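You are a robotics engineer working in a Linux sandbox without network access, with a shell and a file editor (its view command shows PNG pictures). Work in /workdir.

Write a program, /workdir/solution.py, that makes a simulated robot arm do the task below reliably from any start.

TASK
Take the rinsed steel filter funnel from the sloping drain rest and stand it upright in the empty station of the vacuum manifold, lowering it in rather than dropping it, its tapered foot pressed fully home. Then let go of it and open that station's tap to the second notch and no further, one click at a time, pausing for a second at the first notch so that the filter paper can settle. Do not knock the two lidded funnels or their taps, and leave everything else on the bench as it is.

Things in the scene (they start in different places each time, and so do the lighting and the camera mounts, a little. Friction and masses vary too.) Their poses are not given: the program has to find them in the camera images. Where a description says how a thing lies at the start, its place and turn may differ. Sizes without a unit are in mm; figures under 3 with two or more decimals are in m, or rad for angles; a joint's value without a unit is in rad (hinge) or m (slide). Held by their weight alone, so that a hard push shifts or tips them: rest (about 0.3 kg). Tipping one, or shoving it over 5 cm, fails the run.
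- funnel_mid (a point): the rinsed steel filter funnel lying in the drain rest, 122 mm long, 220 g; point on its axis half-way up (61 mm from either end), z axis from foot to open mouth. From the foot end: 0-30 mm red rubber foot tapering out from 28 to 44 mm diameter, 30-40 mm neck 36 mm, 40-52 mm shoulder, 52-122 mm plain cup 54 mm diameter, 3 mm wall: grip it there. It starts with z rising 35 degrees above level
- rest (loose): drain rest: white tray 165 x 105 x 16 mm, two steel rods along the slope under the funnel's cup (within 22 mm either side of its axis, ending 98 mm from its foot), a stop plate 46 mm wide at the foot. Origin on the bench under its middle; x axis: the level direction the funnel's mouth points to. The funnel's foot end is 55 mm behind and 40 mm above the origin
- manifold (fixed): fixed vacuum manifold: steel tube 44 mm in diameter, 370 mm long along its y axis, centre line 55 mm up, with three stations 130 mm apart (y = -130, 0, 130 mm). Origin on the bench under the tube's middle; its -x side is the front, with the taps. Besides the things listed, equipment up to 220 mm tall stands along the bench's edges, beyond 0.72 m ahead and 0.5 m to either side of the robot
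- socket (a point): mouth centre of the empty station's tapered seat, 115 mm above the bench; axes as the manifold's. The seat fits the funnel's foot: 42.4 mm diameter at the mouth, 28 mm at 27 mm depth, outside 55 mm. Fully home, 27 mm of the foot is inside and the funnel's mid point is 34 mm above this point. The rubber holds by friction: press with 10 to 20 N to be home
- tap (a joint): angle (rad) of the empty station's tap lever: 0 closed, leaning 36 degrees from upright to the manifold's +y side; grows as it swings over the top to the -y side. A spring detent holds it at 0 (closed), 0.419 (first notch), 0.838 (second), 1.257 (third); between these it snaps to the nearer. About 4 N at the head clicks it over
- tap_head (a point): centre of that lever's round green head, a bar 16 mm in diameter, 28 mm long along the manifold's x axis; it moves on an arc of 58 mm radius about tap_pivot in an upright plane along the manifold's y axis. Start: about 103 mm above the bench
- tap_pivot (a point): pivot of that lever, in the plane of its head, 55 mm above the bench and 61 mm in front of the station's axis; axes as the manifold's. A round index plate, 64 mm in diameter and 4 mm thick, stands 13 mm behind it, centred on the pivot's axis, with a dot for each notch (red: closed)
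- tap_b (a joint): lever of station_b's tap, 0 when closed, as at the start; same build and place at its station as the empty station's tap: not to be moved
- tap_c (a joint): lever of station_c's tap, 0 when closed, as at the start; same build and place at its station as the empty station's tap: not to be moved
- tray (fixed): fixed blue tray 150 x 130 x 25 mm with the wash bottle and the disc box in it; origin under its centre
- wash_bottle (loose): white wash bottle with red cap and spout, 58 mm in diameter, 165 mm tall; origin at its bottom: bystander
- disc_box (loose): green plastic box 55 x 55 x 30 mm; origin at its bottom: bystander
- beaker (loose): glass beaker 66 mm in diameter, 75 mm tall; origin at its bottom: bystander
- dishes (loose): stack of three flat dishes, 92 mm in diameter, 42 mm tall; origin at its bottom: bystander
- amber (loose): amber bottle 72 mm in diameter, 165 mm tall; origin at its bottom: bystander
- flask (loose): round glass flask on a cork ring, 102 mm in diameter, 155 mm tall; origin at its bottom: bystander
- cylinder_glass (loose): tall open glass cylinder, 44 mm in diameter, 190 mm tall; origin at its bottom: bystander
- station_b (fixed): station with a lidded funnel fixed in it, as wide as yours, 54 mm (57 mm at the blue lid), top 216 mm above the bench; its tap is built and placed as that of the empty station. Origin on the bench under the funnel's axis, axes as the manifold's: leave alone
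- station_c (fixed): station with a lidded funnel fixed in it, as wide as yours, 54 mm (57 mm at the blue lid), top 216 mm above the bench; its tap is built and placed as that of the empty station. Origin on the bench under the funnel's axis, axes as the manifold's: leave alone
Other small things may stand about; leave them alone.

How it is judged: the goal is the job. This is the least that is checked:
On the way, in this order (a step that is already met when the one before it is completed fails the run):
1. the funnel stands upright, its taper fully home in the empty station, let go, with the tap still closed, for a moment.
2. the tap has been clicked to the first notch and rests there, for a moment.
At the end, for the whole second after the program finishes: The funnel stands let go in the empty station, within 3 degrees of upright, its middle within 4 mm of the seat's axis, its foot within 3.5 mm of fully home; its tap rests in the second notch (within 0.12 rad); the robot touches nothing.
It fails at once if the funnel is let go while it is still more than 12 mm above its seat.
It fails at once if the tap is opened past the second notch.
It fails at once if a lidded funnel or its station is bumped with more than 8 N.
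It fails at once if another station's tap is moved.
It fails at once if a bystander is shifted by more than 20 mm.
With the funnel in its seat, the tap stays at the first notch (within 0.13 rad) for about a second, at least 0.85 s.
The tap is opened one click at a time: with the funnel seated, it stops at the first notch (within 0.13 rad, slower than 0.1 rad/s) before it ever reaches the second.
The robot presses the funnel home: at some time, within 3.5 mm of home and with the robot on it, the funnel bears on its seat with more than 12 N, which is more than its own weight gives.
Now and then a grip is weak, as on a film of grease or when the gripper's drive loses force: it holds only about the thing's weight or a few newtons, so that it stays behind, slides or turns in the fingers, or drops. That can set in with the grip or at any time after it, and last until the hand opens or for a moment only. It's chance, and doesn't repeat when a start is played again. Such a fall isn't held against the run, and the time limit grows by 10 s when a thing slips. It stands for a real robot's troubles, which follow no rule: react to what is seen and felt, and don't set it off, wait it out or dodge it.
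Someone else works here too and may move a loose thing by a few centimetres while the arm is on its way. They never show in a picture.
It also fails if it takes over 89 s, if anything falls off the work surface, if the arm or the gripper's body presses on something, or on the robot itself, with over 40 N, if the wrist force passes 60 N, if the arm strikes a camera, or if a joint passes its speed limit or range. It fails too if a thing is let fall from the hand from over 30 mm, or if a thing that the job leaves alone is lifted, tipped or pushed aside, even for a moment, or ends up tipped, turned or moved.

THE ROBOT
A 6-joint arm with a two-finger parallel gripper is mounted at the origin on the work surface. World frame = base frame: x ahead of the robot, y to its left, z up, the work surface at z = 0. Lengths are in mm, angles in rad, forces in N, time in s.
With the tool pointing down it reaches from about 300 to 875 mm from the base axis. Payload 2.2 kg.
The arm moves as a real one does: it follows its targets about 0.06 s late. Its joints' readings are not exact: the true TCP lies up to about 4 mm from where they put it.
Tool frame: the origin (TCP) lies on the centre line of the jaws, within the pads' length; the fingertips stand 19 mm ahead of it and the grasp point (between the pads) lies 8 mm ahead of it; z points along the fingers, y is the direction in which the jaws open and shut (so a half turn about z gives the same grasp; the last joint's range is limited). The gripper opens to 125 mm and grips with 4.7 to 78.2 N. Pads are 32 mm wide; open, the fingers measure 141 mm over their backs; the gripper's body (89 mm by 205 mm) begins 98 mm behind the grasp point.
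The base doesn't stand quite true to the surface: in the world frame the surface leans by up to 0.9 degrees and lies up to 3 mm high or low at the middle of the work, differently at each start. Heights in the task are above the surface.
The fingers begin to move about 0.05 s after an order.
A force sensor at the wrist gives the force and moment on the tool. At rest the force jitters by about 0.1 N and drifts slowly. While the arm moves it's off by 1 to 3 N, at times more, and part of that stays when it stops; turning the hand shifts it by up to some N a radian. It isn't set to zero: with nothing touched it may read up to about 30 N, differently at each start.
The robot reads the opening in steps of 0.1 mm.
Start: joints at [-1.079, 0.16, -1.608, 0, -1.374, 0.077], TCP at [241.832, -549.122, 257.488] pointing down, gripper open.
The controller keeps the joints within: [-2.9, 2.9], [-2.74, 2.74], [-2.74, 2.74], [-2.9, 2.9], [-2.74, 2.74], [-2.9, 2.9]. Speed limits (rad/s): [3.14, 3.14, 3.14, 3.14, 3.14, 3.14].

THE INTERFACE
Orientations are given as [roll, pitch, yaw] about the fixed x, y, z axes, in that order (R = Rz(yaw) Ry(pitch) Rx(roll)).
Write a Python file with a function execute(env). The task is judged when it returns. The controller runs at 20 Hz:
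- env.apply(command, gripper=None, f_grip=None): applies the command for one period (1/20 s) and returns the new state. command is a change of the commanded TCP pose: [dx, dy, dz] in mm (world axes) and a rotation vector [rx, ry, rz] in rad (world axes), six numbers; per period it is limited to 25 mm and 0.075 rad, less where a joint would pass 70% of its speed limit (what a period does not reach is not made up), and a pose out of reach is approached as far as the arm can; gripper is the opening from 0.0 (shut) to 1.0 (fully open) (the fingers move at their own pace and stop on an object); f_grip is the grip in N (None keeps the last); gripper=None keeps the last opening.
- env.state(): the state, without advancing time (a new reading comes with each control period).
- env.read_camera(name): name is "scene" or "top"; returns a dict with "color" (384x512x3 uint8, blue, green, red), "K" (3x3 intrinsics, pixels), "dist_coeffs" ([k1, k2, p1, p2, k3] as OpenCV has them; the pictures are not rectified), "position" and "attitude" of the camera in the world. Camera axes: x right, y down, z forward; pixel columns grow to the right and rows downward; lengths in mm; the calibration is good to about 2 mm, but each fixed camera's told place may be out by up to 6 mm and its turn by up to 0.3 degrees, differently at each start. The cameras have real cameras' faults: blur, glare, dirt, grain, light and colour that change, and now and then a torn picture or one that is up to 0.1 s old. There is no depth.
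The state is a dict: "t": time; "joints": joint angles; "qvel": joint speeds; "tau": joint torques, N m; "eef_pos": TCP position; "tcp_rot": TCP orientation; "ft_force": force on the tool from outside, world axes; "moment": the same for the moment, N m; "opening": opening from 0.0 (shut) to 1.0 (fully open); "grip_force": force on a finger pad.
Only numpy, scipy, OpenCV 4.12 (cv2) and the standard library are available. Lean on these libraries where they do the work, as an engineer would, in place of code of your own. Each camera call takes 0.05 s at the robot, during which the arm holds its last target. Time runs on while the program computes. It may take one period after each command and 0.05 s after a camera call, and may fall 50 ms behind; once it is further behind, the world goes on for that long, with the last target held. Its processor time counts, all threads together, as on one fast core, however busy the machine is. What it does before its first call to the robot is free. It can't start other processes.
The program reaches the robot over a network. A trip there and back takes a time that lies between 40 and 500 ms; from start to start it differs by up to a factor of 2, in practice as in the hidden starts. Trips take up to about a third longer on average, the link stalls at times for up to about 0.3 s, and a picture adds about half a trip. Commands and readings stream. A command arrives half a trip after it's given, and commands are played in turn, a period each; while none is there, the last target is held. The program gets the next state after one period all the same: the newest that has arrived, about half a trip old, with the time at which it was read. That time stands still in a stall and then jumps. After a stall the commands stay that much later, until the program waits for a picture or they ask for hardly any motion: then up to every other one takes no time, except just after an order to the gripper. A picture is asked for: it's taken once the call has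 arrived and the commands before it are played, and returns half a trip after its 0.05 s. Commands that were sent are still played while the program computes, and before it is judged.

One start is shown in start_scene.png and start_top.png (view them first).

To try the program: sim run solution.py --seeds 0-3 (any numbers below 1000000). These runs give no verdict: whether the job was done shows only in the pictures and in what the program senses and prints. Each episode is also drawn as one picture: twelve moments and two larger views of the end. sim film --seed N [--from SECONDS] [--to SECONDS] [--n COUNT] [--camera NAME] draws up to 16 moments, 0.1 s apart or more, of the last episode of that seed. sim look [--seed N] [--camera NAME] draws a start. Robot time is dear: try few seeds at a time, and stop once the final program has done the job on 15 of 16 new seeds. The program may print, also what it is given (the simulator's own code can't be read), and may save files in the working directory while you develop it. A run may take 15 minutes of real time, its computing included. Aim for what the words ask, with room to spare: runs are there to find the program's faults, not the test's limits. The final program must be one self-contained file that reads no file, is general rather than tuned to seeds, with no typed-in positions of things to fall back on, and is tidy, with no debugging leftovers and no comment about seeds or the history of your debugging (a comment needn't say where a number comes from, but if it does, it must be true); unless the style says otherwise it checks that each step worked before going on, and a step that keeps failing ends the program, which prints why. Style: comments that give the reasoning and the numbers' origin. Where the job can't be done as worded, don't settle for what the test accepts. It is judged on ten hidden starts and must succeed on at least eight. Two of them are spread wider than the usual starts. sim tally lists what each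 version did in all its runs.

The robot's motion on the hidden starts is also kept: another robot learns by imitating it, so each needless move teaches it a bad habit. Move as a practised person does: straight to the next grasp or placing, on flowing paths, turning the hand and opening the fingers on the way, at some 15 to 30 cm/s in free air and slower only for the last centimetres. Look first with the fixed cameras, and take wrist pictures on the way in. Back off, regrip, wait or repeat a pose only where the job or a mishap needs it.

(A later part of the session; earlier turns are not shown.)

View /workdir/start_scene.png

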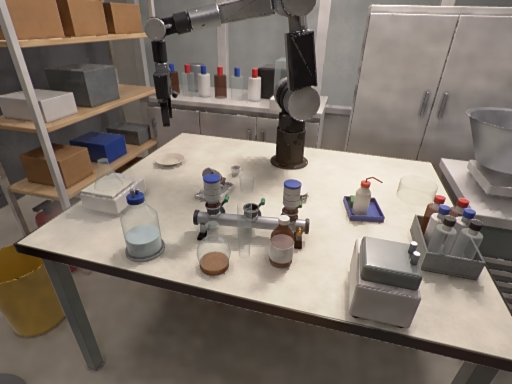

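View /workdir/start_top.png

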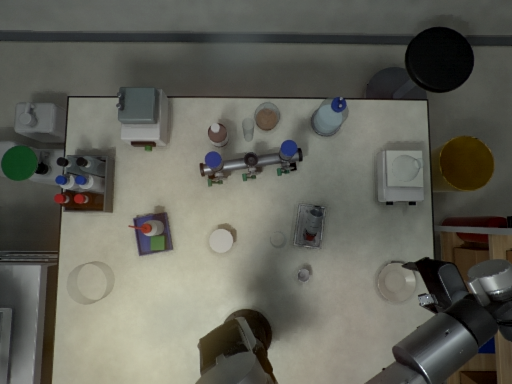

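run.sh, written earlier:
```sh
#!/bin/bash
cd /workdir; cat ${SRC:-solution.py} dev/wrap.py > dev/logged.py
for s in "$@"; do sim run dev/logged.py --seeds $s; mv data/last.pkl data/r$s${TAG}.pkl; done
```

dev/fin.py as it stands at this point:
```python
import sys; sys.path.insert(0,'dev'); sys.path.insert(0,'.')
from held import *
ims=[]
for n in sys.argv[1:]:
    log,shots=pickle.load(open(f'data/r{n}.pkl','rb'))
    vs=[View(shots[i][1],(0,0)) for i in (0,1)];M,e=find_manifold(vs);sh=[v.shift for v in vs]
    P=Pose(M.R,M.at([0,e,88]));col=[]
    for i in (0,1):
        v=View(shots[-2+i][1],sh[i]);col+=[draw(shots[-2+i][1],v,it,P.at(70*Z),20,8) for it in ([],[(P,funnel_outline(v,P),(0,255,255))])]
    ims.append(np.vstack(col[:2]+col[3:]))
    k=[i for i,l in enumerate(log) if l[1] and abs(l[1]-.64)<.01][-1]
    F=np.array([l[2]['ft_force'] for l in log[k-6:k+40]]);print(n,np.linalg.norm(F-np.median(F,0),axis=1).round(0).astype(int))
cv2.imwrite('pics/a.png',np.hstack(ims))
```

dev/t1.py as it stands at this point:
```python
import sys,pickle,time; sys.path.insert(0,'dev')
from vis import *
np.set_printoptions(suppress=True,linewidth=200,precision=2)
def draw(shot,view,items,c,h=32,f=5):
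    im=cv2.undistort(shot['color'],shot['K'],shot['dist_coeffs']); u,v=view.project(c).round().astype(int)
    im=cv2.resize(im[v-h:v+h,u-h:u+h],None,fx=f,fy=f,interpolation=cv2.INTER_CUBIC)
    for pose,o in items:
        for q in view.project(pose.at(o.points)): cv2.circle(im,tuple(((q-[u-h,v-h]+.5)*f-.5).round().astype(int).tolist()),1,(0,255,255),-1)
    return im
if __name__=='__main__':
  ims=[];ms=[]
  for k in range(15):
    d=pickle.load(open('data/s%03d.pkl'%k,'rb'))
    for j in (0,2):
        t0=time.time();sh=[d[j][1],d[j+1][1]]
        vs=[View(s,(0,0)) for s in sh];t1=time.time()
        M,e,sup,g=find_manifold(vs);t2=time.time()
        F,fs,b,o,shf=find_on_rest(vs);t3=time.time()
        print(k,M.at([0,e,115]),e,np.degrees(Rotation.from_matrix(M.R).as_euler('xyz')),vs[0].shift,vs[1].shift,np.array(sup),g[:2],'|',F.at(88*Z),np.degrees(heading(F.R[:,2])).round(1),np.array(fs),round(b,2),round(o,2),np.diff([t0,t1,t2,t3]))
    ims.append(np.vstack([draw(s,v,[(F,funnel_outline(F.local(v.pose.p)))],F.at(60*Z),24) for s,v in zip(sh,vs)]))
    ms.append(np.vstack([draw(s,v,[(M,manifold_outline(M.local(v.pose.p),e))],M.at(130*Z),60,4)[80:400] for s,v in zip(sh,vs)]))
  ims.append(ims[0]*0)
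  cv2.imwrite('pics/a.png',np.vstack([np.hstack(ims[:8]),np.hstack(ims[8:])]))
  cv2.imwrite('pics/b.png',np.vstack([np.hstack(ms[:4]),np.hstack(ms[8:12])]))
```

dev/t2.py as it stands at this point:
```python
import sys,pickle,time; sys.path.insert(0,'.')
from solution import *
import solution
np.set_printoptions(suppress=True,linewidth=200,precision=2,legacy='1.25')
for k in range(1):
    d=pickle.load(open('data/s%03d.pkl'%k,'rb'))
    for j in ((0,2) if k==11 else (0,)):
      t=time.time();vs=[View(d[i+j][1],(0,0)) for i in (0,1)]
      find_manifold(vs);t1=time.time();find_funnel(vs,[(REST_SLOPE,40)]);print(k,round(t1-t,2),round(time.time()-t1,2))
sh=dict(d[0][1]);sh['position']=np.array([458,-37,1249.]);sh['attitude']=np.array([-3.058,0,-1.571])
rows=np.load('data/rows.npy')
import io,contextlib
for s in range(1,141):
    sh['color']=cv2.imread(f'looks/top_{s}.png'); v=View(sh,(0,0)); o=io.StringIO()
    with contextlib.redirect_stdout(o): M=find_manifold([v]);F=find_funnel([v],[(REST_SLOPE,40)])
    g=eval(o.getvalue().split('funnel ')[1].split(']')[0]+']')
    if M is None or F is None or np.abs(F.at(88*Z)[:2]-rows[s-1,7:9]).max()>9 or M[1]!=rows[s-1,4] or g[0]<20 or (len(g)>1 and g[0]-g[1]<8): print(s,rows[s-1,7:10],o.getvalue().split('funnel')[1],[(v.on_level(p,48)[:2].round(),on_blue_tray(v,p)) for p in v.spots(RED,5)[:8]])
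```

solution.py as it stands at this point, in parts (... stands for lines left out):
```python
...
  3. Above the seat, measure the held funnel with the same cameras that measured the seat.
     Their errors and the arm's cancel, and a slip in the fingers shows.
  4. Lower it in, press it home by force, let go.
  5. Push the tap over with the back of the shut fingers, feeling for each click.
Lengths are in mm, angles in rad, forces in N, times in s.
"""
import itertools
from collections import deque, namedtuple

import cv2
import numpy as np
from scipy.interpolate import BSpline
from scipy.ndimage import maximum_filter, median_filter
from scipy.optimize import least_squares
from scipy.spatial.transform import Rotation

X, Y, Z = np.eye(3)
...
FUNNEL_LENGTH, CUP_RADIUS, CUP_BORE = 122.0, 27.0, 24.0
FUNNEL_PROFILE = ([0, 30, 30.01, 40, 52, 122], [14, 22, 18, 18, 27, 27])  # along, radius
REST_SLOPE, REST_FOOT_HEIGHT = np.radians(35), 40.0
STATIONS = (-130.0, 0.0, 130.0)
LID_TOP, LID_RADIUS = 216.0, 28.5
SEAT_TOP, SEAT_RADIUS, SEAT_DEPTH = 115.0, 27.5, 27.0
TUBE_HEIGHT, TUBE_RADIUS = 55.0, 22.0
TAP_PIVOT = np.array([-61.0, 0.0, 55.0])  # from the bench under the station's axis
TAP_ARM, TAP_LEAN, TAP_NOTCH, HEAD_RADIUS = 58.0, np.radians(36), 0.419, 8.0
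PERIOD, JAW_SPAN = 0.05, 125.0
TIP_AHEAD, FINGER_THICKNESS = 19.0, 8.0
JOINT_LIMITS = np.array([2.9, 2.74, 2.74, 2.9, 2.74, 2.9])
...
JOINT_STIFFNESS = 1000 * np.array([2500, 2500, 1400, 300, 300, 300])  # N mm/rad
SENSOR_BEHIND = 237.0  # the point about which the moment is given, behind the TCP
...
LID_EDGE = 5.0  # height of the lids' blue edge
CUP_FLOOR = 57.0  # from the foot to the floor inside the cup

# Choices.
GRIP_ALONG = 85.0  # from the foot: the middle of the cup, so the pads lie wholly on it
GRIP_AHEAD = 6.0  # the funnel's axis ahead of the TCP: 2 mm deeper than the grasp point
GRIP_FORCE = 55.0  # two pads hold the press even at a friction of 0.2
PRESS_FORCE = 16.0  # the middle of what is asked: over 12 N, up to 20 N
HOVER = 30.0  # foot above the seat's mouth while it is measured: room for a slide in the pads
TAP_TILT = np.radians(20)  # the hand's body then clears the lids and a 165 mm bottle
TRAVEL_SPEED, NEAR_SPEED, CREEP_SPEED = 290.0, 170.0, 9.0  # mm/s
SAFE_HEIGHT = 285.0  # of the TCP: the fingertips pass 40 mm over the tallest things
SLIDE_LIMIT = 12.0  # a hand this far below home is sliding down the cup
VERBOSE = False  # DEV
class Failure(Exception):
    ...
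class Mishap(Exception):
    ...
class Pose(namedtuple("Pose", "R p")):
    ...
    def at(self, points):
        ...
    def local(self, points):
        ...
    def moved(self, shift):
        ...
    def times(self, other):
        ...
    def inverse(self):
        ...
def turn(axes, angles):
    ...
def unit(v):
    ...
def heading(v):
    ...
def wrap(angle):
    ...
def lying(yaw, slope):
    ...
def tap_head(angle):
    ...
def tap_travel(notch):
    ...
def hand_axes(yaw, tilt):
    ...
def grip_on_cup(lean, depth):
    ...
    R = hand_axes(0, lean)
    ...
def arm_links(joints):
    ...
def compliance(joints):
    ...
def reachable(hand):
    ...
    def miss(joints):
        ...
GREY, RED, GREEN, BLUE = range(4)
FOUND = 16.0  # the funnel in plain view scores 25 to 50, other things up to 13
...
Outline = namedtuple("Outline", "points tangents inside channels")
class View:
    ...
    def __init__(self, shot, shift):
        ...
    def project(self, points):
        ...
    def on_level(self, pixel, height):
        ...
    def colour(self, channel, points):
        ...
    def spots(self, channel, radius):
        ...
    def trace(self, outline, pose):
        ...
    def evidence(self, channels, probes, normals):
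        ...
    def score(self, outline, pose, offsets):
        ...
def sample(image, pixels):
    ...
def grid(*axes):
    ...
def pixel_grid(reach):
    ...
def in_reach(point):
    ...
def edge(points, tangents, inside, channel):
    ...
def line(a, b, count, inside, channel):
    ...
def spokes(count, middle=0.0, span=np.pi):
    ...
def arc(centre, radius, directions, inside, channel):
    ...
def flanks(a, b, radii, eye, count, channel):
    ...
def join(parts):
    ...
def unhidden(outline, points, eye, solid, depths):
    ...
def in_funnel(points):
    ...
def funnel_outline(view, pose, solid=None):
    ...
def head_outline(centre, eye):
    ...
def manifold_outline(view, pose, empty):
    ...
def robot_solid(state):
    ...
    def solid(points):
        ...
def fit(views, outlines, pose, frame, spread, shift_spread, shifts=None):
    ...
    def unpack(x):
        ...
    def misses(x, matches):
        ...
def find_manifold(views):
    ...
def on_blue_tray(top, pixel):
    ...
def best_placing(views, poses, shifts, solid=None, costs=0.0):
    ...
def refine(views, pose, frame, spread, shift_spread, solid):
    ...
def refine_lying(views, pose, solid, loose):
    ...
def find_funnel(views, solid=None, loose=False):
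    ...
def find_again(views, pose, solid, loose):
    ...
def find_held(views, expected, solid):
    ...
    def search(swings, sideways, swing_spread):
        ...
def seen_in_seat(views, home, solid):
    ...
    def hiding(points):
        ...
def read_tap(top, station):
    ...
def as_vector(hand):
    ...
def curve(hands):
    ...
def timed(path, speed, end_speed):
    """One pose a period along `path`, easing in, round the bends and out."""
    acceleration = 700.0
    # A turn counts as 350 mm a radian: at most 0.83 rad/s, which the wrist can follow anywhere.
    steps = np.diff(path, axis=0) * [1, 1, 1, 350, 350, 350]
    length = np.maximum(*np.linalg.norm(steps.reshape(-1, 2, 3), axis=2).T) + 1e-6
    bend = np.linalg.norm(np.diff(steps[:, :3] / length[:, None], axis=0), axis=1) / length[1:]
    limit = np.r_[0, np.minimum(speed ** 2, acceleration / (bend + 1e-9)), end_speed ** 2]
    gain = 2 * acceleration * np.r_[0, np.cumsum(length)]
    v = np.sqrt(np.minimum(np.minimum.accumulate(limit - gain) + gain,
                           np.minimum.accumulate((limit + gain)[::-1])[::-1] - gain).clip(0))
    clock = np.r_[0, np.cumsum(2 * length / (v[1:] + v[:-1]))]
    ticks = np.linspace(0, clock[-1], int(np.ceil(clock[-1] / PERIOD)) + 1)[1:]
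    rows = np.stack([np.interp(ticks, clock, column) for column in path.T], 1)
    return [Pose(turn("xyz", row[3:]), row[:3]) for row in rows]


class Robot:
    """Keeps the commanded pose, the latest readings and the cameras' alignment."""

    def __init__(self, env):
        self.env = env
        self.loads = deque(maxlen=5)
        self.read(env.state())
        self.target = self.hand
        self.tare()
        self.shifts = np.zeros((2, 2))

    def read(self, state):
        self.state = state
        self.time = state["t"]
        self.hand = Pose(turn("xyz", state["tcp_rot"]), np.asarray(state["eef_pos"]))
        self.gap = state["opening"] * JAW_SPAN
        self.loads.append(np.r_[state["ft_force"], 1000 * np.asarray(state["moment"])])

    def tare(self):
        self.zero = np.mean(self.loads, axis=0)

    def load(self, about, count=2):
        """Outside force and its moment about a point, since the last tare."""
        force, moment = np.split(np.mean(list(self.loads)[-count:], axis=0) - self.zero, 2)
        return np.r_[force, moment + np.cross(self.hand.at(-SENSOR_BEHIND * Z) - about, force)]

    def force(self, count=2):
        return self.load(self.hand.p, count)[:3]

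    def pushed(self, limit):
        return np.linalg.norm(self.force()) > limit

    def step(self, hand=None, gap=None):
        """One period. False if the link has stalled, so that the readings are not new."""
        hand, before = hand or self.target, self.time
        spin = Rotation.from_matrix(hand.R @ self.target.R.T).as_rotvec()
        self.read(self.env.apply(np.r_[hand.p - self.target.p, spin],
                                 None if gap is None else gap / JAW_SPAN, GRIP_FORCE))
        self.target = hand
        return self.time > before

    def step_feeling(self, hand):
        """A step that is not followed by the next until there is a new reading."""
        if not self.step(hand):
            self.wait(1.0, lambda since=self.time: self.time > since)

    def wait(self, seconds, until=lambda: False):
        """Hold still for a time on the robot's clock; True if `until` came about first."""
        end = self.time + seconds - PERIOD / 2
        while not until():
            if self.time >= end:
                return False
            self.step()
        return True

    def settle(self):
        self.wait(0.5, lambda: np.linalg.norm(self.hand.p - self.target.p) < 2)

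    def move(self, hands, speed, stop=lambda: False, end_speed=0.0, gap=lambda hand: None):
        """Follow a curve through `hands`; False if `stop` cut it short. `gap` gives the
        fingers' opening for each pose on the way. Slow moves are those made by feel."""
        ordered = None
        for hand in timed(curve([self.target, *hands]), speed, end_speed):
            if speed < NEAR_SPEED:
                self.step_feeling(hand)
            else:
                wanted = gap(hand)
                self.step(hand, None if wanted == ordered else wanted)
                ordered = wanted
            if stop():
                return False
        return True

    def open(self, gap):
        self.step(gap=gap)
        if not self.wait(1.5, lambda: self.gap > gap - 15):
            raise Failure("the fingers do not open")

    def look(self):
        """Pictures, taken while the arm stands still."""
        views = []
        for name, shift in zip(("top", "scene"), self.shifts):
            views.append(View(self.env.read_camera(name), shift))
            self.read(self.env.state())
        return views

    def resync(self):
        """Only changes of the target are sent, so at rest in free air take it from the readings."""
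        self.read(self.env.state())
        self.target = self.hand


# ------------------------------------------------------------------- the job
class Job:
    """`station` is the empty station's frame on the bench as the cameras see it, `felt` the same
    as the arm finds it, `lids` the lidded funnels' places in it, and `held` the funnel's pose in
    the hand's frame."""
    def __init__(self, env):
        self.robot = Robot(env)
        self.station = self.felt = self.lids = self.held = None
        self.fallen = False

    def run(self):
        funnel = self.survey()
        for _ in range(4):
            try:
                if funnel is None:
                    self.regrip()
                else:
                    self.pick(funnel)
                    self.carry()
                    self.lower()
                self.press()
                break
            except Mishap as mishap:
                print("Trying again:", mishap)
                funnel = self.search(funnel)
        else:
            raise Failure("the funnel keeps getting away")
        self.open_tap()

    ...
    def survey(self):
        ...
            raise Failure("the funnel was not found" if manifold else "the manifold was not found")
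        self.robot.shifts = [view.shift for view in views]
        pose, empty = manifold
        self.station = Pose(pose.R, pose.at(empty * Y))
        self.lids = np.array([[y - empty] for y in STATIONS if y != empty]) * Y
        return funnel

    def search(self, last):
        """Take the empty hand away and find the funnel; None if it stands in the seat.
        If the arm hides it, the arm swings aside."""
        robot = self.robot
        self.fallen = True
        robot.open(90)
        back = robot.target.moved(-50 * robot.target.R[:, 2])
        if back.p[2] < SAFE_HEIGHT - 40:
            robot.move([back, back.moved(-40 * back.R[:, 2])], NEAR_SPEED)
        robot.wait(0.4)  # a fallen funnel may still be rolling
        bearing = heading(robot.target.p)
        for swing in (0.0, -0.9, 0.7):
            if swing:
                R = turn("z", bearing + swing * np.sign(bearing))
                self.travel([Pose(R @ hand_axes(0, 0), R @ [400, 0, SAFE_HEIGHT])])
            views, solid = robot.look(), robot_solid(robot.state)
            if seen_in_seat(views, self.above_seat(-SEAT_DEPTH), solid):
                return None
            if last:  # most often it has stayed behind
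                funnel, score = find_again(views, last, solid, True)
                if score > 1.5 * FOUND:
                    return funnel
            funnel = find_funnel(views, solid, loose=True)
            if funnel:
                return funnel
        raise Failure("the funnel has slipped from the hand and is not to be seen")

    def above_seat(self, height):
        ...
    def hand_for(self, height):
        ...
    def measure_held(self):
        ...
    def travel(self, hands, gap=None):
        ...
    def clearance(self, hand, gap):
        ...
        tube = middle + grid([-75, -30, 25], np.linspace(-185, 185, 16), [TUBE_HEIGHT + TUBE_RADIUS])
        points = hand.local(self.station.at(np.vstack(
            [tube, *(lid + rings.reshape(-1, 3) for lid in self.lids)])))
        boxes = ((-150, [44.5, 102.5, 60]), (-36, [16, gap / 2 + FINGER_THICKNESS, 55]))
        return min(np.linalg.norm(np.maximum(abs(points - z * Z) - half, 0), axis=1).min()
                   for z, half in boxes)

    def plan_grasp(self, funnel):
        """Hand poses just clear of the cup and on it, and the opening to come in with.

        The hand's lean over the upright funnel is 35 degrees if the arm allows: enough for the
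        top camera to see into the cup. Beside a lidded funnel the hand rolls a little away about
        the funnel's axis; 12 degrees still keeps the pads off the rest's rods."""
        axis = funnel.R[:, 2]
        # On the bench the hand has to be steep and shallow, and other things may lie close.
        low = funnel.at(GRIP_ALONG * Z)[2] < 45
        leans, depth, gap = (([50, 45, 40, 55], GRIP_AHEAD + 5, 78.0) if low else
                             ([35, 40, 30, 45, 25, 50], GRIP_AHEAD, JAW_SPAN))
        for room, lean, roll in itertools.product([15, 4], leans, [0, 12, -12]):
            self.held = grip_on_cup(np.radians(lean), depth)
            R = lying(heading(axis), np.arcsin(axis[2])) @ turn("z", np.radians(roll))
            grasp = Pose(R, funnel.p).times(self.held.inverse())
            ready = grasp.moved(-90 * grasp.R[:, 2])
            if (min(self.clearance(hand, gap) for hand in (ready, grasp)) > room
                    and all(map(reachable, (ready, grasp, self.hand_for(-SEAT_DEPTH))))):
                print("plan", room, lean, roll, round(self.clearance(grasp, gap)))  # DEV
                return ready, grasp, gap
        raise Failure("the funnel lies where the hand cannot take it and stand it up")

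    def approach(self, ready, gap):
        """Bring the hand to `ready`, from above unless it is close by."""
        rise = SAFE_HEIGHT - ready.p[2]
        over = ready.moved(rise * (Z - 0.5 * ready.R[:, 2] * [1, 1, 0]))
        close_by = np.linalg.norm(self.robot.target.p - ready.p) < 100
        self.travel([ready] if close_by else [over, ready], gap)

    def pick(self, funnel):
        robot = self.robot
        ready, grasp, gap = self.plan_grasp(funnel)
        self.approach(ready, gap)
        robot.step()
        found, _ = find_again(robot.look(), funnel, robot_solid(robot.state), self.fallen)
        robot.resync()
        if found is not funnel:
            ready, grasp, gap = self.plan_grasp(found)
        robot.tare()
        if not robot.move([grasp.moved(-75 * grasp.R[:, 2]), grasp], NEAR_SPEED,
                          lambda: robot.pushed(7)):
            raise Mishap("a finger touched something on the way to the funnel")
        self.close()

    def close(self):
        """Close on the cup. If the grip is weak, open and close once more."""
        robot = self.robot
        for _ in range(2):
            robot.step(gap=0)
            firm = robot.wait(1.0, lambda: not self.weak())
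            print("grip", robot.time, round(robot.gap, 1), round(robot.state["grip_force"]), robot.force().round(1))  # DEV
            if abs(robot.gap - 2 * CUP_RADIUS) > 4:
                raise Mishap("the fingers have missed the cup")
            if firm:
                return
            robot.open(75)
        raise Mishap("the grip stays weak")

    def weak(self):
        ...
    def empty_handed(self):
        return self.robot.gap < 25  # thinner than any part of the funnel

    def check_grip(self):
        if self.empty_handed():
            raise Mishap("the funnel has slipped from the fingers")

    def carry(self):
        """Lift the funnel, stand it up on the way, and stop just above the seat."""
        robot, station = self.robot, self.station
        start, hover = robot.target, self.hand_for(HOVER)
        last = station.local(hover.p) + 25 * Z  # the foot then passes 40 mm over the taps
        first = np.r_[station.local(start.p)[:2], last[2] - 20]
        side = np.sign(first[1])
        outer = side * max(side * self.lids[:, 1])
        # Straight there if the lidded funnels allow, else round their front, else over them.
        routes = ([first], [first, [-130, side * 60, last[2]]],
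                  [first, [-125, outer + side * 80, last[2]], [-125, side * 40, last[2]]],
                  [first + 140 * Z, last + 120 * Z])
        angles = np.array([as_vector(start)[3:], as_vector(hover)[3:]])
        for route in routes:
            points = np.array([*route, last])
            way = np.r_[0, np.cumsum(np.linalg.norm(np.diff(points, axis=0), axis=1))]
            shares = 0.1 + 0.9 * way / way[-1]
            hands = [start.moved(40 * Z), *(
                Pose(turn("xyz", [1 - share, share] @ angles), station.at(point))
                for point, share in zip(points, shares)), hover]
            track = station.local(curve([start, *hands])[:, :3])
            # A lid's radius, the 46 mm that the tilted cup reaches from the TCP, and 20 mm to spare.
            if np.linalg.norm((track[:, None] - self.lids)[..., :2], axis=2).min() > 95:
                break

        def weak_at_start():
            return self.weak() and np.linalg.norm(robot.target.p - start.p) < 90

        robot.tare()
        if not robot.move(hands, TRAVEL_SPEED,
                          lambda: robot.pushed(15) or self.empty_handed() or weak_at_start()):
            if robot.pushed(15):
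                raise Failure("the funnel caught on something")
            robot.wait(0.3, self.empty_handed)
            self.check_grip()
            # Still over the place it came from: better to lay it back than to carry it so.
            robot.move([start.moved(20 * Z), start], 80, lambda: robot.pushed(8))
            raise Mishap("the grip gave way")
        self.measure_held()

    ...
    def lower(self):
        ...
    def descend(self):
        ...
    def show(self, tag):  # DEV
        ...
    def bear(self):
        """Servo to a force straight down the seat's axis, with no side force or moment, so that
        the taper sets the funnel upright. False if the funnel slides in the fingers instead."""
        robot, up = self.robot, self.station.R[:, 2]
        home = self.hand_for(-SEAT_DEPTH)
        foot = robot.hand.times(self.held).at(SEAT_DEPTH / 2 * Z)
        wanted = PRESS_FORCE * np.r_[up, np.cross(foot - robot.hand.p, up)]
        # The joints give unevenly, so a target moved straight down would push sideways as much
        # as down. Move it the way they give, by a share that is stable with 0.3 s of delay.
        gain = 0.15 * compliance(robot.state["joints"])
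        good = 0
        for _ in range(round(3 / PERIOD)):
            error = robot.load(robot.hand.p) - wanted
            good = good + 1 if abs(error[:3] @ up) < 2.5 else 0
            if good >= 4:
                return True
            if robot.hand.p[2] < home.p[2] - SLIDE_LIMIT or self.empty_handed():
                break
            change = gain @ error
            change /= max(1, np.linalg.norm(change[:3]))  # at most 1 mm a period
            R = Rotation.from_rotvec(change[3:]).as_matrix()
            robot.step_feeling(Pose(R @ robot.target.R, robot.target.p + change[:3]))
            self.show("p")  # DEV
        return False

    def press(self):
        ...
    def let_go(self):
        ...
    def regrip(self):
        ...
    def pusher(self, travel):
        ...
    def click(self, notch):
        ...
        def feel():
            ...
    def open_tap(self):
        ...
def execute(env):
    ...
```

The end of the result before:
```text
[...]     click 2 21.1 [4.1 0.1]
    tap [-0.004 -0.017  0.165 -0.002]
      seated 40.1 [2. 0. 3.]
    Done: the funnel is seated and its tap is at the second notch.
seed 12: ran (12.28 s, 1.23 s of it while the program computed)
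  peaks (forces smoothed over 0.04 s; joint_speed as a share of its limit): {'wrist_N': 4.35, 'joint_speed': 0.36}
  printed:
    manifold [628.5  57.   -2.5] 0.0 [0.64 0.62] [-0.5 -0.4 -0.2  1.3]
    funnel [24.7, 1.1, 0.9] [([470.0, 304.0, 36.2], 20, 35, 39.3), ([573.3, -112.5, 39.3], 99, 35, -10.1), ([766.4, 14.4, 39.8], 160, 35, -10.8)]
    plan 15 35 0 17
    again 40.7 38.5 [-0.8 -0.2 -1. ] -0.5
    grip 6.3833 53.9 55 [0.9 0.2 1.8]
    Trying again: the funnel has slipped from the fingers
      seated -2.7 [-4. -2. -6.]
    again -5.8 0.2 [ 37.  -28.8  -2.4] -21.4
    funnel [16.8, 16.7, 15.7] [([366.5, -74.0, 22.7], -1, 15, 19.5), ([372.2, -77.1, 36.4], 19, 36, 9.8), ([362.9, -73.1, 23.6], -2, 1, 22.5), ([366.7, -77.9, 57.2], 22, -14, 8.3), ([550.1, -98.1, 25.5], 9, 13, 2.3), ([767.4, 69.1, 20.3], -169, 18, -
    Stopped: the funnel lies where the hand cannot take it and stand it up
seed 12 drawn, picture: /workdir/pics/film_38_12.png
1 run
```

```bash
cd /workdir; python3 - <<'E'
s=open('solution.py').read()
def rep(a,b):
    global s
    assert a in s,a
    s=s.replace(a,b)
def between(a,b,new):
    global s
    i=s.index(a);j=s.index(b,i);s=s[:i]+new+s[j:]
between("    def plan_grasp","    def approach",'''    def plan_grasp(self, funnel, grips, goal, gap):
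        """The first of `grips` with which the hand can take the funnel and bring it to `goal`.
        Sets `held`; gives the hand's poses just clear of the cup and on it, or None.

        Beside a lidded funnel the hand may roll a little away about the funnel's axis;
        12 degrees still keeps the pads off the rest's rods."""
        axis = funnel.R[:, 2]
        level = lying(heading(axis), np.arcsin(axis[2]))
        for room, held, roll in itertools.product([15, 4], grips, np.radians([0, 12, -12])):
            grasp = Pose(level @ turn("z", roll), funnel.p).times(held.inverse())
            hands = grasp.moved(-90 * grasp.R[:, 2]), grasp, goal.times(held.inverse())
            if min(self.clearance(hand, gap) for hand in hands) > room and all(map(reachable, hands)):
                print("plan", room, np.degrees(as_vector(grasp)[3:]).round(), round(self.clearance(grasp, gap)))  # DEV
                self.held = held
                return hands[:2]
        return None

    def fetch(self, funnel):
        """Take the funnel with a grip that can stand it in the seat."""
        # The hand's lean over the upright funnel is 35 degrees if the arm allows: enough for
        # the top camera to see into the cup, and clear of the wrist's straight pose.
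        grips = [grip_on_cup(lean, GRIP_AHEAD) for lean in np.radians([35, 40, 30, 45, 25, 50])]
        plan = partial(self.plan_grasp, grips=grips, goal=self.above_seat(-SEAT_DEPTH), gap=JAW_SPAN)
        if self.fallen and (funnel.R[2, 2] < 0.4 or not plan(funnel)):
            self.return_to_rest(funnel)
            funnel = self.on_rest
        funnel = self.pick(funnel, plan, JAW_SPAN, NEAR_SPEED)
        if not self.fallen:
            self.on_rest = funnel

    def return_to_rest(self, funnel):
        """A funnel lying flat can only be taken from above, which is no grip for standing it up:
        lay it on the rest first. The grip is shallow and narrow, for the bench and what is on it."""
        robot, gap = self.robot, 78.0
        grips = [Pose(turn("z", flip), 0 * Z).times(grip_on_cup(lean, GRIP_AHEAD + 4))
                 for lean in np.radians([90, 75, 105, 60, 120]) for flip in (0, np.pi)]
        goal = self.on_rest.moved(5 * self.on_rest.R[:, 2])  # short of the stop plate
        self.pick(funnel, partial(self.plan_grasp, grips=grips, goal=goal, gap=gap), gap, 60)
        place = goal.times(self.held.inverse())
        self.approach(place.moved(60 * Z), None)
        self.check_grip()
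        self.set_down(place, 12)
        robot.open(100)
        robot.move([place.moved(-90 * place.R[:, 2])], NEAR_SPEED)

    def set_down(self, place, margin):
        """Lower the held funnel to `place`, by feel over the last `margin` mm."""
        robot = self.robot
        if robot.target.p[2] > place.p[2] + margin + 5:
            robot.move([place.moved(margin * Z)], NEAR_SPEED)
        robot.wait(0.3)
        robot.tare()
        robot.move([place.moved(-2 * Z)], 15, lambda: robot.pushed(3.5))

''')
between("    def pick(self","    def close(",'''    def pick(self, funnel, plan, gap, speed):
        """Go to the funnel, see whether it is still there, and grip it. Gives its pose."""
        robot = self.robot

        def planned(funnel):
            hands = plan(funnel)
            if not hands:
                raise Failure("the funnel lies where the hand cannot take it")
            return hands

        ready, grasp = planned(funnel)
        self.approach(ready, gap)
        robot.step()
        found, _ = find_again(robot.look(), funnel, robot_solid(robot.state), self.fallen)
        robot.resync()
        if found is not funnel:
            before = grasp
            ready, grasp = planned(found)
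            if np.linalg.norm(as_vector(grasp)[3:] - as_vector(before)[3:]) > 0.5:
                self.approach(ready, gap)  # too much of a turn to make on the way down
        robot.tare()
        if not robot.move([grasp.moved(-75 * grasp.R[:, 2]), grasp], speed, lambda: robot.pushed(7)):
            raise Mishap("a finger touched something on the way to the funnel")
        self.close()
        return found

''')
rep("                    self.pick(funnel)\n","                    self.fetch(funnel)\n")
rep("            robot.move([start.moved(20 * Z), start], 80, lambda: robot.pushed(8))\n","            self.set_down(start, 35)  # it may have slid down in the fingers\n")
rep("from collections import deque, namedtuple\n","from collections import deque, namedtuple\nfrom functools import partial\n")
rep("self.station = self.felt = self.lids = self.held = None","self.station = self.felt = self.lids = self.held = self.on_rest = None")
rep("        funnel = self.survey()\n","        funnel = self.on_rest = self.survey()\n")
rep("funnel = self.search(funnel)","funnel = self.search()")
rep("def search(self, last):","def search(self):")
rep('''            if last:  # most often it has stayed behind
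                funnel, score = find_again(views, last, solid, True)
                if score > 1.5 * FOUND:
                    return funnel
''','''            funnel, score = find_again(views, self.on_rest, solid, True)
            if score > 1.5 * FOUND:  # it has stayed behind
                return funnel
''')
rep('''    as the arm finds it, `lids` the lidded funnels' places in it, and `held` the funnel's pose in
    the hand's frame."""''','''    as the arm finds it, `lids` the lidded funnels' places in it, `held` the funnel's pose in the
    hand's frame and `on_rest` its pose on the drain rest."""''')
open('solution.py','w').write(s)
E
F='grep -v -e ^1.run -e printed: -e manifold'
echo "open 32 8 58" > dev/fault.txt; TAG=c dev/run.sh 12 | cut -c1-250 | $F; : > dev/fault.txt
python3 - <<'E'
import pickle,numpy as np
np.set_printoptions(suppress=True,linewidth=200,precision=1)
log,shots=pickle.load(open('data/r41.pkl','rb'))
print([round(s[2]['t'],2) for s in shots])
F0=shots[5][2]['ft_force']
for c,g,s in log[::2]:
    if shots[5][2]['t']<s['t']<13.2: print(round(s['t'],2),c[:3],s['eef_pos'],s['ft_force']-F0)
E
```

```text
seed 12: ran (38.48 s, 1.5 s of it while the program computed)
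  peaks (forces smoothed over 0.04 s; joint_speed as a share of its limit): {'wrist_N': 16.08, 'joint_speed': 0.37}
    funnel [24.7, 1.1, 0.9] [([470.0, 304.0, 36.2], 20, 35, 39.3), ([573.3, -112.5, 39.3], 99, 35, -10.1), ([766.4, 14.4, 39.8], 160, 35, -10.8)]
    plan 15 [180.  20.  20.] 17
    again 40.8 39.0 [-0.8 -0.1 -1.1] -0.2
    grip 6.3417 53.9 55 [0.4 0.3 2.2]
    Trying again: the funnel has slipped from the fingers
      seated 1.0 [-4. -2. -6.]
    again -6.6 0.8 [ 37.  -28.3  -2.4] -20.9
    funnel [21.9, 21.9, 20.6] [([355.6, 18.6, 54.5], -79, -15, 19.9), ([352.9, 16.9, 16.8], -77, 20, 23.9), ([352.8, 20.8, 22.9], -78, 2, 31.6), ([354.3, 12.7, 36.7], -74, 36, 14.7), ([731.0, 23.2, 38.5], 162, 35, -3.6), ([768.5, 71.4, 19.2], -169, 1
    plan 15 [180.  -2. -78.] 77
    again 11.6 14.9 [-2.1 -1.4 -1.1] 4.0
    grip 16.375 53.9 54 [ 0.7 -0.   1.3]
    plan 15 [180.  20.  20.] 17
    again 21.4 38.6 [-3.5  2.   3.2] 6.2
    plan 15 [180.  16.  26.] 21
    grip 26.2667 54.2 54 [-0.2 -0.3  0.6]
      held 29.6 [-2.9  3.9 -1.1] [-0.2  0. ]
      held 31.5 [-4.1  3.5  0.2] [-4.9 -0.1]
    pressed 31.5 [-5.2 -3.1 15.9] hand-home [-3.2 -1.1  4. ] grip [-0.4 -5.   5.1] rot [-0.2 -0.2  0.1]
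    click 1 34.4083 [ 3.2 -0.1]
    click 2 36.0083 [ 4.4 -0.2]
    tap [ 0.007 -0.005  0.165  0.007]
      seated 38.9 [-0. -0.  3.]
    Done: the funnel is seated and its tap is at the second notch.
seed 12 drawn, picture: /workdir/pics/film_39_12.png
[0.11, 0.23, 3.22, 3.34, 8.09, 8.22, 18.38, 18.5]
8.43 [ 0.5 -0.5 -2.1] [497.6 126.5 233.1] [-0.4  0.1  0.2]
8.53 [ 0.5 -0.5 -2.1] [499.2 127.8 232.9] [0.3 1.5 1.6]
8.62 [ 0.4 -0.4 -2.2] [499.6 126.7 227.4] [0.6 1.3 0.4]
8.72 [ 0.4 -0.4 -2.2] [499.7 125.  221.4] [ 0.7 -0.4  0. ]
8.82 [ 0.4 -0.4 -2.2] [501.  124.  217.5] [ 0.6 -0.3  1.1]
8.93 [ 0.3 -0.3 -2.2] [501.9 123.1 213.3] [0.4 0.6 0.6]
9.03 [ 0.3 -0.3 -2.2] [502.5 122.3 208.8] [0.4 0.5 0.4]
9.12 [ 0.2 -0.2 -2.2] [503.1 121.7 204.5] [-0.1  0.2  0.4]
9.22 [ 0.2 -0.2 -2.2] [503.6 121.2 200. ] [0.4 0.4 0.7]
9.32 [ 0.1 -0.1 -2.2] [504.  120.8 195.6] [ 0.7 -0.2  0.4]
9.43 [ 0.  -0.  -2.2] [504.3 120.6 191.1] [-0.1 -0.2  0.6]
9.53 [ 0.  -0.  -0.4] [504.4 120.5 186.6] [ 0.3  0.2 -0. ]
9.62 [ 0.  -0.  -0.4] [503.7 120.  183.1] [ 0.2  0.1 -0.5]
9.72 [ 0.  -0.  -0.4] [504.5 120.5 183.5] [0.7 1.  0.6]
9.82 [ 0.  -0.  -0.4] [504.9 120.7 183.3] [0.5 0.3 0.3]
9.93 [ 0.  -0.  -0.4] [504.4 120.6 181.8] [0.3 0.2 0.5]
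10.03 [ 0.  -0.  -0.4] [504.4 120.5 180.8] [0.1 0.1 0.5]
10.05 [ 0.  -0.  -0.4] [504.4 120.5 180.6] [0.2 0.2 0.4]
10.22 [ 0.  -0.  -0.4] [504.3 120.4 179. ] [0.2 0.2 0.1]
10.32 [ 0.  -0.  -0.4] [504.4 120.4 178.8] [ 0.1 -0.2  0.5]
10.43 [ 0.  -0.  -0.4] [504.6 120.5 178.2] [0.1 0.6 0.5]
10.53 [ 0.  -0.  -0.4] [504.6 120.6 177.3] [0.3 0.6 0.4]
10.62 [ 0.  -0.  -0.4] [504.8 120.7 176.6] [0.7 0.8 0.7]
10.72 [ 0.  -0.  -0.4] [504.9 120.8 175.9] [1.2 1.2 1.3]
10.82 [ 0.  -0.  -0.4] [505.  120.9 175.1] [1.5 1.3 1.1]
10.93 [ 0.  -0.  -0.4] [505.2 121.1 174.4] [1.7 1.8 1.8]
11.03 [ 0.   0.  -0.4] [505.3 121.2 173.6] [1.8 2.2 2.2]
11.12 [ 0.1  0.1 -0.4] [505.4 121.3 172.9] [2.5 2.8 2.7]
11.22 [ 0.1  0.2 -0.4] [505.7 121.4 172.5] [-0.3  3.3  6.7]
11.32 [-0.6 -0.2 -0.8] [506.1 121.5 172.2] [-5.2  3.  12.9]
11.43 [-0.5 -0.1 -0.6] [506.5 121.6 172. ] [-9.9  3.3 18.6]
11.53 [-0.4 -0.1 -0.4] [506.5 121.6 172. ] [-11.    3.2  21.2]
11.62 [-0.3 -0.  -0.3] [506.5 121.6 172. ] [-11.    3.3  22.3]
11.72 [-0.3 -0.  -0.2] [506.5 121.6 171.9] [-10.4   2.6  22.9]
11.82 [-0.2 -0.  -0.1] [506.5 121.6 171.9] [-8.8  2.7 22.3]
11.93 [-0.1  0.  -0. ] [506.4 121.6 171.9] [-7.4  2.3 22.1]
12.03 [-0.  0.  0.] [506.3 121.6 171.9] [-6.   2.  21.5]
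12.12 [-0.   0.   0.1] [506.3 121.6 171.9] [-4.8  1.6 21. ]
12.22 [0.  0.  0.1] [506.2 121.6 171.9] [-4.1  1.5 20.5]
12.32 [0.  0.  0.1] [506.2 121.6 171.9] [-3.5  1.4 20.6]
12.43 [0.1 0.  0.1] [506.2 121.6 171.9] [-3.2  1.3 20.3]
12.53 [0.1 0.  0.1] [506.2 121.6 171.9] [-3.   1.3 20. ]
12.62 [0.1 0.  0.1] [506.2 121.7 171.9] [-2.8  1.1 19.9]
12.72 [0.1 0.  0.1] [506.1 121.7 171.9] [-1.9  1.  19. ]
12.82 [0.1 0.  0.1] [506.1 121.7 171.9] [-1.3  1.3 18.4]
12.93 [0.1 0.  0.1] [506.1 121.7 171.9] [-1.   1.2 18. ]
13.03 [0.  0.  0.1] [506.1 121.7 171.9] [-0.8  1.2 17.6]
13.12 [1.8 0.4 1.6] [506.  121.7 171.9] [-0.3  1.2 17.1]
```

View /workdir/pics/film_39_12.png

```bash
cd /workdir; python3 - <<'E'
s=open('solution.py').read()
def rep(a,b):
    global s
    assert a in s,a
    s=s.replace(a,b)
rep("        good = 0\n","        good, before = 0, robot.load(robot.hand.p, 4) - wanted\n")
rep("            change = gain @ error\n","""            # Act on the error as it will be when this step takes effect, three periods on.
            change, before = gain @ (error + 3 * (error - before)), error
""")
rep("PRESS_FORCE = 16.0  # the middle of what is asked: over 12 N, up to 20 N","PRESS_FORCE = 16.0  # the middle of what is asked: over 12 N, up to 20 N")
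rep("change /= max(1, np.linalg.norm(change[:3]))  # at most 1 mm a period","change /= max(1, np.linalg.norm(change[:3]) / 0.8)  # at most 0.8 mm a period")
rep("< 2.5 else 0","< 2 else 0")
open('solution.py','w').write(s)
import pickle,numpy as np,cv2,sys
sys.path.insert(0,'.')
im=np.full((900,1500,3),255,np.uint8)
for j,n in enumerate((77,41,97)):
    log,_=pickle.load(open(f'data/r{n}.pkl','rb'));t=np.array([l[2]['t'] for l in log]);p=np.array([l[2]['eef_pos'] for l in log]);v=np.r_[0,np.linalg.norm(np.diff(p,axis=0),axis=1)/np.maximum(np.diff(t),.04)]
    for y,c in ((v*.8,(255,0,0)),(p[:,2]*.8,(0,0,255)),(np.array([l[2]['opening'] for l in log])*100,(0,150,0))):
        cv2.polylines(im,[np.c_[t*75,290+300*j-y].astype(np.int32)],False,c,1)
    for k in range(20): cv2.putText(im,str(k),(k*75,298+300*j),0,.4,(0,0,0))
cv2.imwrite('pics/b.png',im)
E
```

View /workdir/pics/b.png

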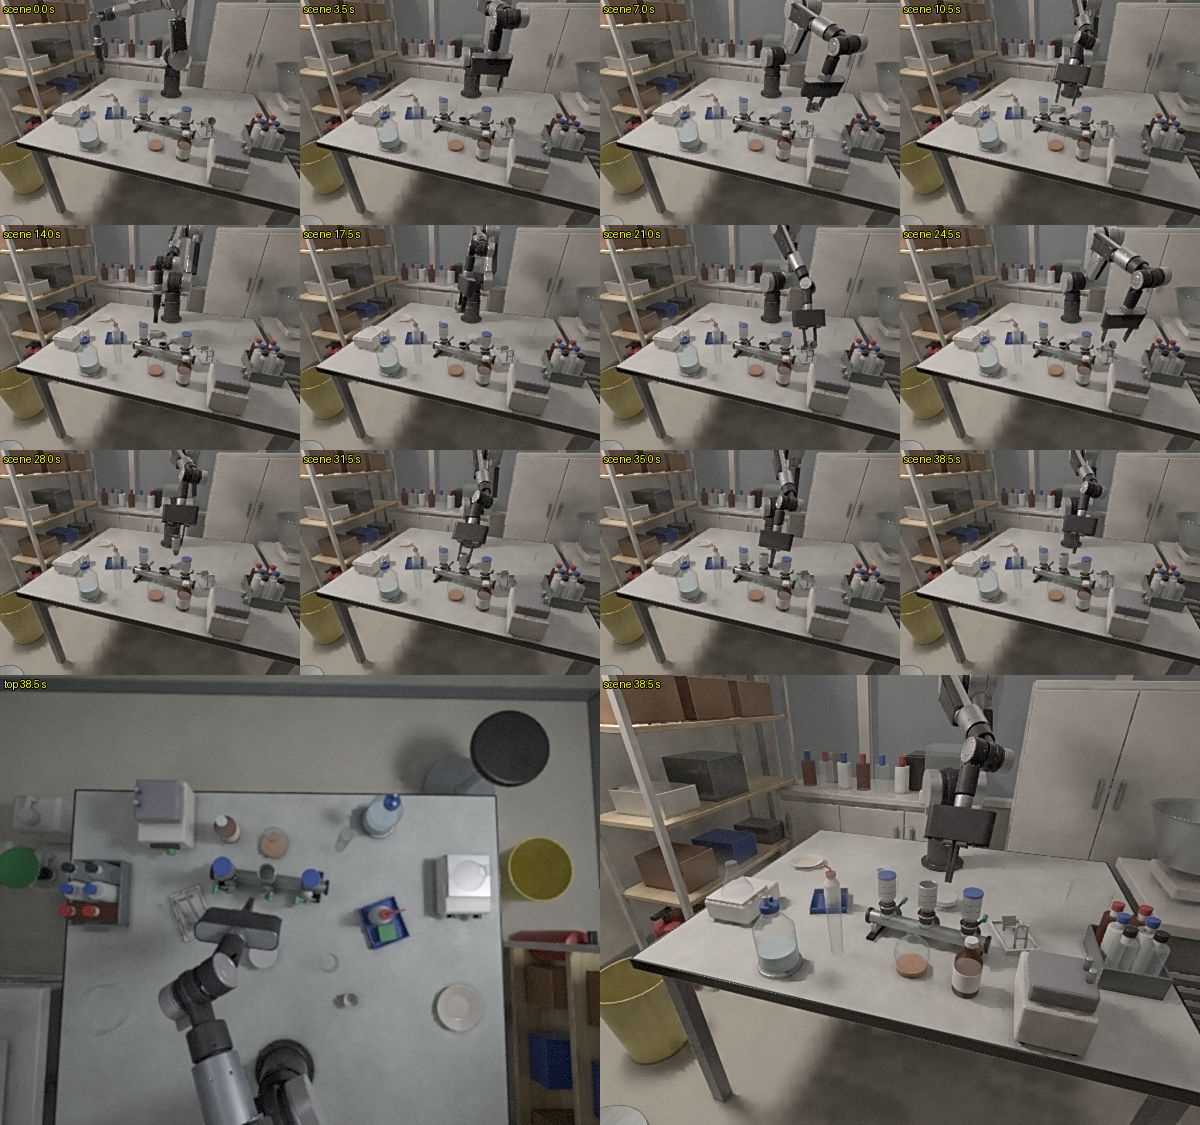

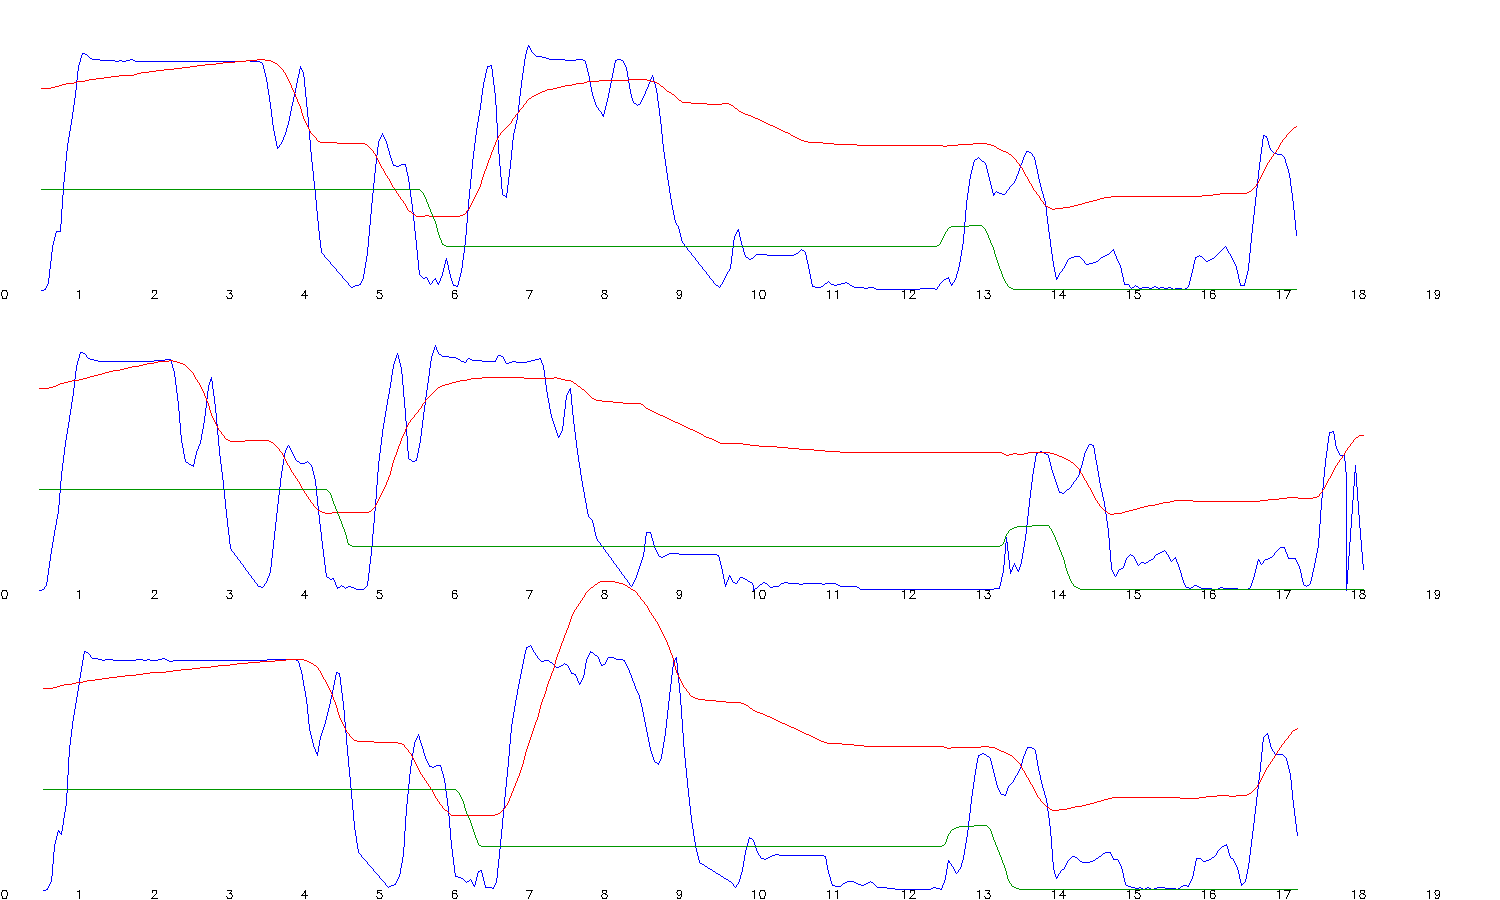

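```bash
cd /workdir; python3 - <<'E'
s=open('solution.py').read()
def between(a,b,new):
    global s
    i=s.index(a);j=s.index(b,i);s=s[:i]+new+s[j:]
between("    def carry(self)","        def weak_at_start",'''    def route(self, start, hover):
        """Poses that lead the held funnel to `hover`: straight there if the lidded funnels allow,
        else round their front, so that it would not fall on them, and only failing that over them."""
        station = self.station
        last = station.local(hover.p) + 20 * Z  # the foot then passes some 40 mm over the taps
        first = np.r_[station.local(start.p)[:2], last[2] - 15]
        side = np.sign(first[1])
        outer = side * max(side * self.lids[:, 1])
        detours = [[]]
        for front in (-110, -135, -160):
            inward = [front, side * 45, last[2]]
            detours += [[inward], [[front, outer + side * 110, last[2]], inward]]
        routes = [[first + 0.2 * ((detour or [last])[0] - first), *detour] for detour in detours]
        routes.append([first + 110 * Z, last + 90 * Z])
        angles = np.array([as_vector(start)[3:], as_vector(hover)[3:]])
        for route in routes:
            points = np.array([*route, last])
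            way = np.r_[0, np.cumsum(np.linalg.norm(np.diff(points, axis=0), axis=1))]
            hands = [start.moved(45 * Z), *(
                Pose(turn("xyz", [1 - share, share] @ angles), station.at(point))
                for point, share in zip(points, 0.2 + 0.8 * way / way[-1])), hover]
            track = station.local(curve([start, *hands])[:, :3])
            # A lid's radius, the 46 mm that the tilted cup reaches from the TCP, 20 mm to spare.
            if np.linalg.norm((track[:, None] - self.lids)[..., :2], axis=2).min() > 95:
                break
        self.dev_route = [i for i, r in enumerate(routes) if r is route][0]  # DEV
        return hands

    def carry(self):
        """Lift the funnel, stand it up on the way, and stop just above the seat."""
        robot = self.robot
        start = robot.target
        hands = self.route(start, self.hand_for(HOVER))

''')
open('solution.py','w').write(s)
E
cat > dev/routes.py <<'E'
import sys,time; sys.path.insert(0,'.')
import solution
from solution import *
solution.print=lambda *a:None
np.set_printoptions(suppress=True,linewidth=200,precision=2,legacy='1.25')
rows=np.load('data/rows.npy');rows=rows[~np.isin(rows[:,0],[11,32,76,94,116])]
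def ik(h,q):
    f=lambda j:(lambda t:np.r_[(t.p-h.p)/300,(t.R-h.R).ravel()])(arm_links(j)[2])
    o=least_squares(f,q,method='lm',xtol=1e-5);return o.x,o.cost
fun=np.vstack([r*spokes(10)+s*Z for s,r in ((0,14),(30,22),(52,27),(87,27),(122,27))])
rng=np.random.default_rng(0);out=[]
for wide in (0,1):
 for r in rows[::1 if not wide else 2]:
    r=r.copy()
    if wide:
        d=np.array([(r[1]-590)*.3,0]);r[1:3]+=d;r[7:9]+=d;r[3]*=1.4;r[9]*=1.25;r[7:9]+=rng.uniform(-25,25,2)
    j=Job.__new__(Job);j.station=Pose(turn('z',np.radians(r[3])),np.r_[r[1:3],0]);j.lids=np.array([[y-r[4]] for y in STATIONS if y!=r[4]])*Y
    R=lying(np.radians(r[9]),REST_SLOPE);F=Pose(R,np.r_[r[7:9],40+88*np.sin(REST_SLOPE)]-88*R[:,2])
    grips=[grip_on_cup(l,6) for l in np.radians([35,40,30,45,25,50])];t=time.time()
    p=j.plan_grasp(F,grips,j.above_seat(-27),125);t=time.time()-t
    if not p: print('noplan',wide,r[[0,1,2,3,7,8,9]]);continue
    ready,grasp=p;hands=j.route(grasp,j.hand_for(HOVER));path=timed(curve([grasp,*hands]),290,0)
    cl=min(j.clearance(h,54) for h in path[::2]);fc=1e9;bc=1e9
    for h in path:
        P=j.station.local(h.times(j.held).at(fun))
        for l in j.lids: fc=min(fc,np.hypot(np.maximum(np.hypot(*(P-l)[:,:2].T)-28.5,0),np.maximum(P[:,2]-216,0)).min())
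        bc=min(bc,np.hypot(np.maximum(np.hypot(*(P[:,:2]-r[12:14]).T)-60,0),np.maximum(P[:,2]-168,0)).min())
    j.felt=j.station;rel=j.hand_for(-27);st=j.pusher(-7)
    rest=timed(curve([path[-1],rel]),45,0)[::5]+timed(curve([rel,rel.moved(j.felt.R@[-70,0,5]),st.moved(j.felt.R@[0,6,55]),st]),170,0)+timed(curve([st,j.pusher(42)]),100,0)+timed(curve([j.pusher(42),j.pusher(42).moved(j.felt.R@[0,8,25]),Pose(j.felt.R@hand_axes(0,.45),j.felt.at([-100,35,200]))]),170,0)
    q=np.array([heading(grasp.p),.2,-1.8,0,-1.1,0]);Q=[]
    for h in path[::2]+rest[::2]: q,c=ik(h,q);Q.append(np.r_[q,c])
    Q=np.array(Q);n=len(path[::2])
    out.append([wide,r[0],j.dev_route,cl,fc,bc,abs(np.diff(Q[:n,:6],axis=0)).max()*10,Q[:,2].min(),Q[:,2].max(),Q[:,4].max(),Q[:,6].max()*1e6,t,abs(np.degrees(as_vector(grasp)[3])-180)])
o=np.array(out)
for w in (0,1):
    k=o[o[:,0]==w];print(np.bincount(k[:,2].astype(int)),'\nmin',k.min(0),'\nmax',k.max(0))
print(o[(o[:,3]<14)|(o[:,4]<18)|(o[:,5]<8)|(o[:,7]<-2.72)|(o[:,6]>1.9)|(o[:,10]>1)])
E
OMP_NUM_THREADS=1 python3 dev/routes.py
```

```text
[54 56 25] 
min [ 0.    1.    0.   25.6  44.08 24.81  0.61 -2.68 -1.91 -0.75  0.    0.01  0.  ] 
max [  0.   140.     2.    67.52  74.5  596.73   1.69  -2.03  -1.01  -0.46   0.     0.01  10.38]
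[27 25 16] 
min [ 1.    1.    0.   17.39 47.94 25.13  0.66 -2.75 -1.89 -0.83  0.    0.01  0.  ] 
max [  1.   140.     2.    67.53  74.5  596.73   1.89  -1.99  -0.99  -0.46   0.     0.02  10.38]
[[  1.    16.     1.    55.85  54.93 251.82   1.26  -2.75  -1.8   -0.76   0.     0.01   0.  ]]
```

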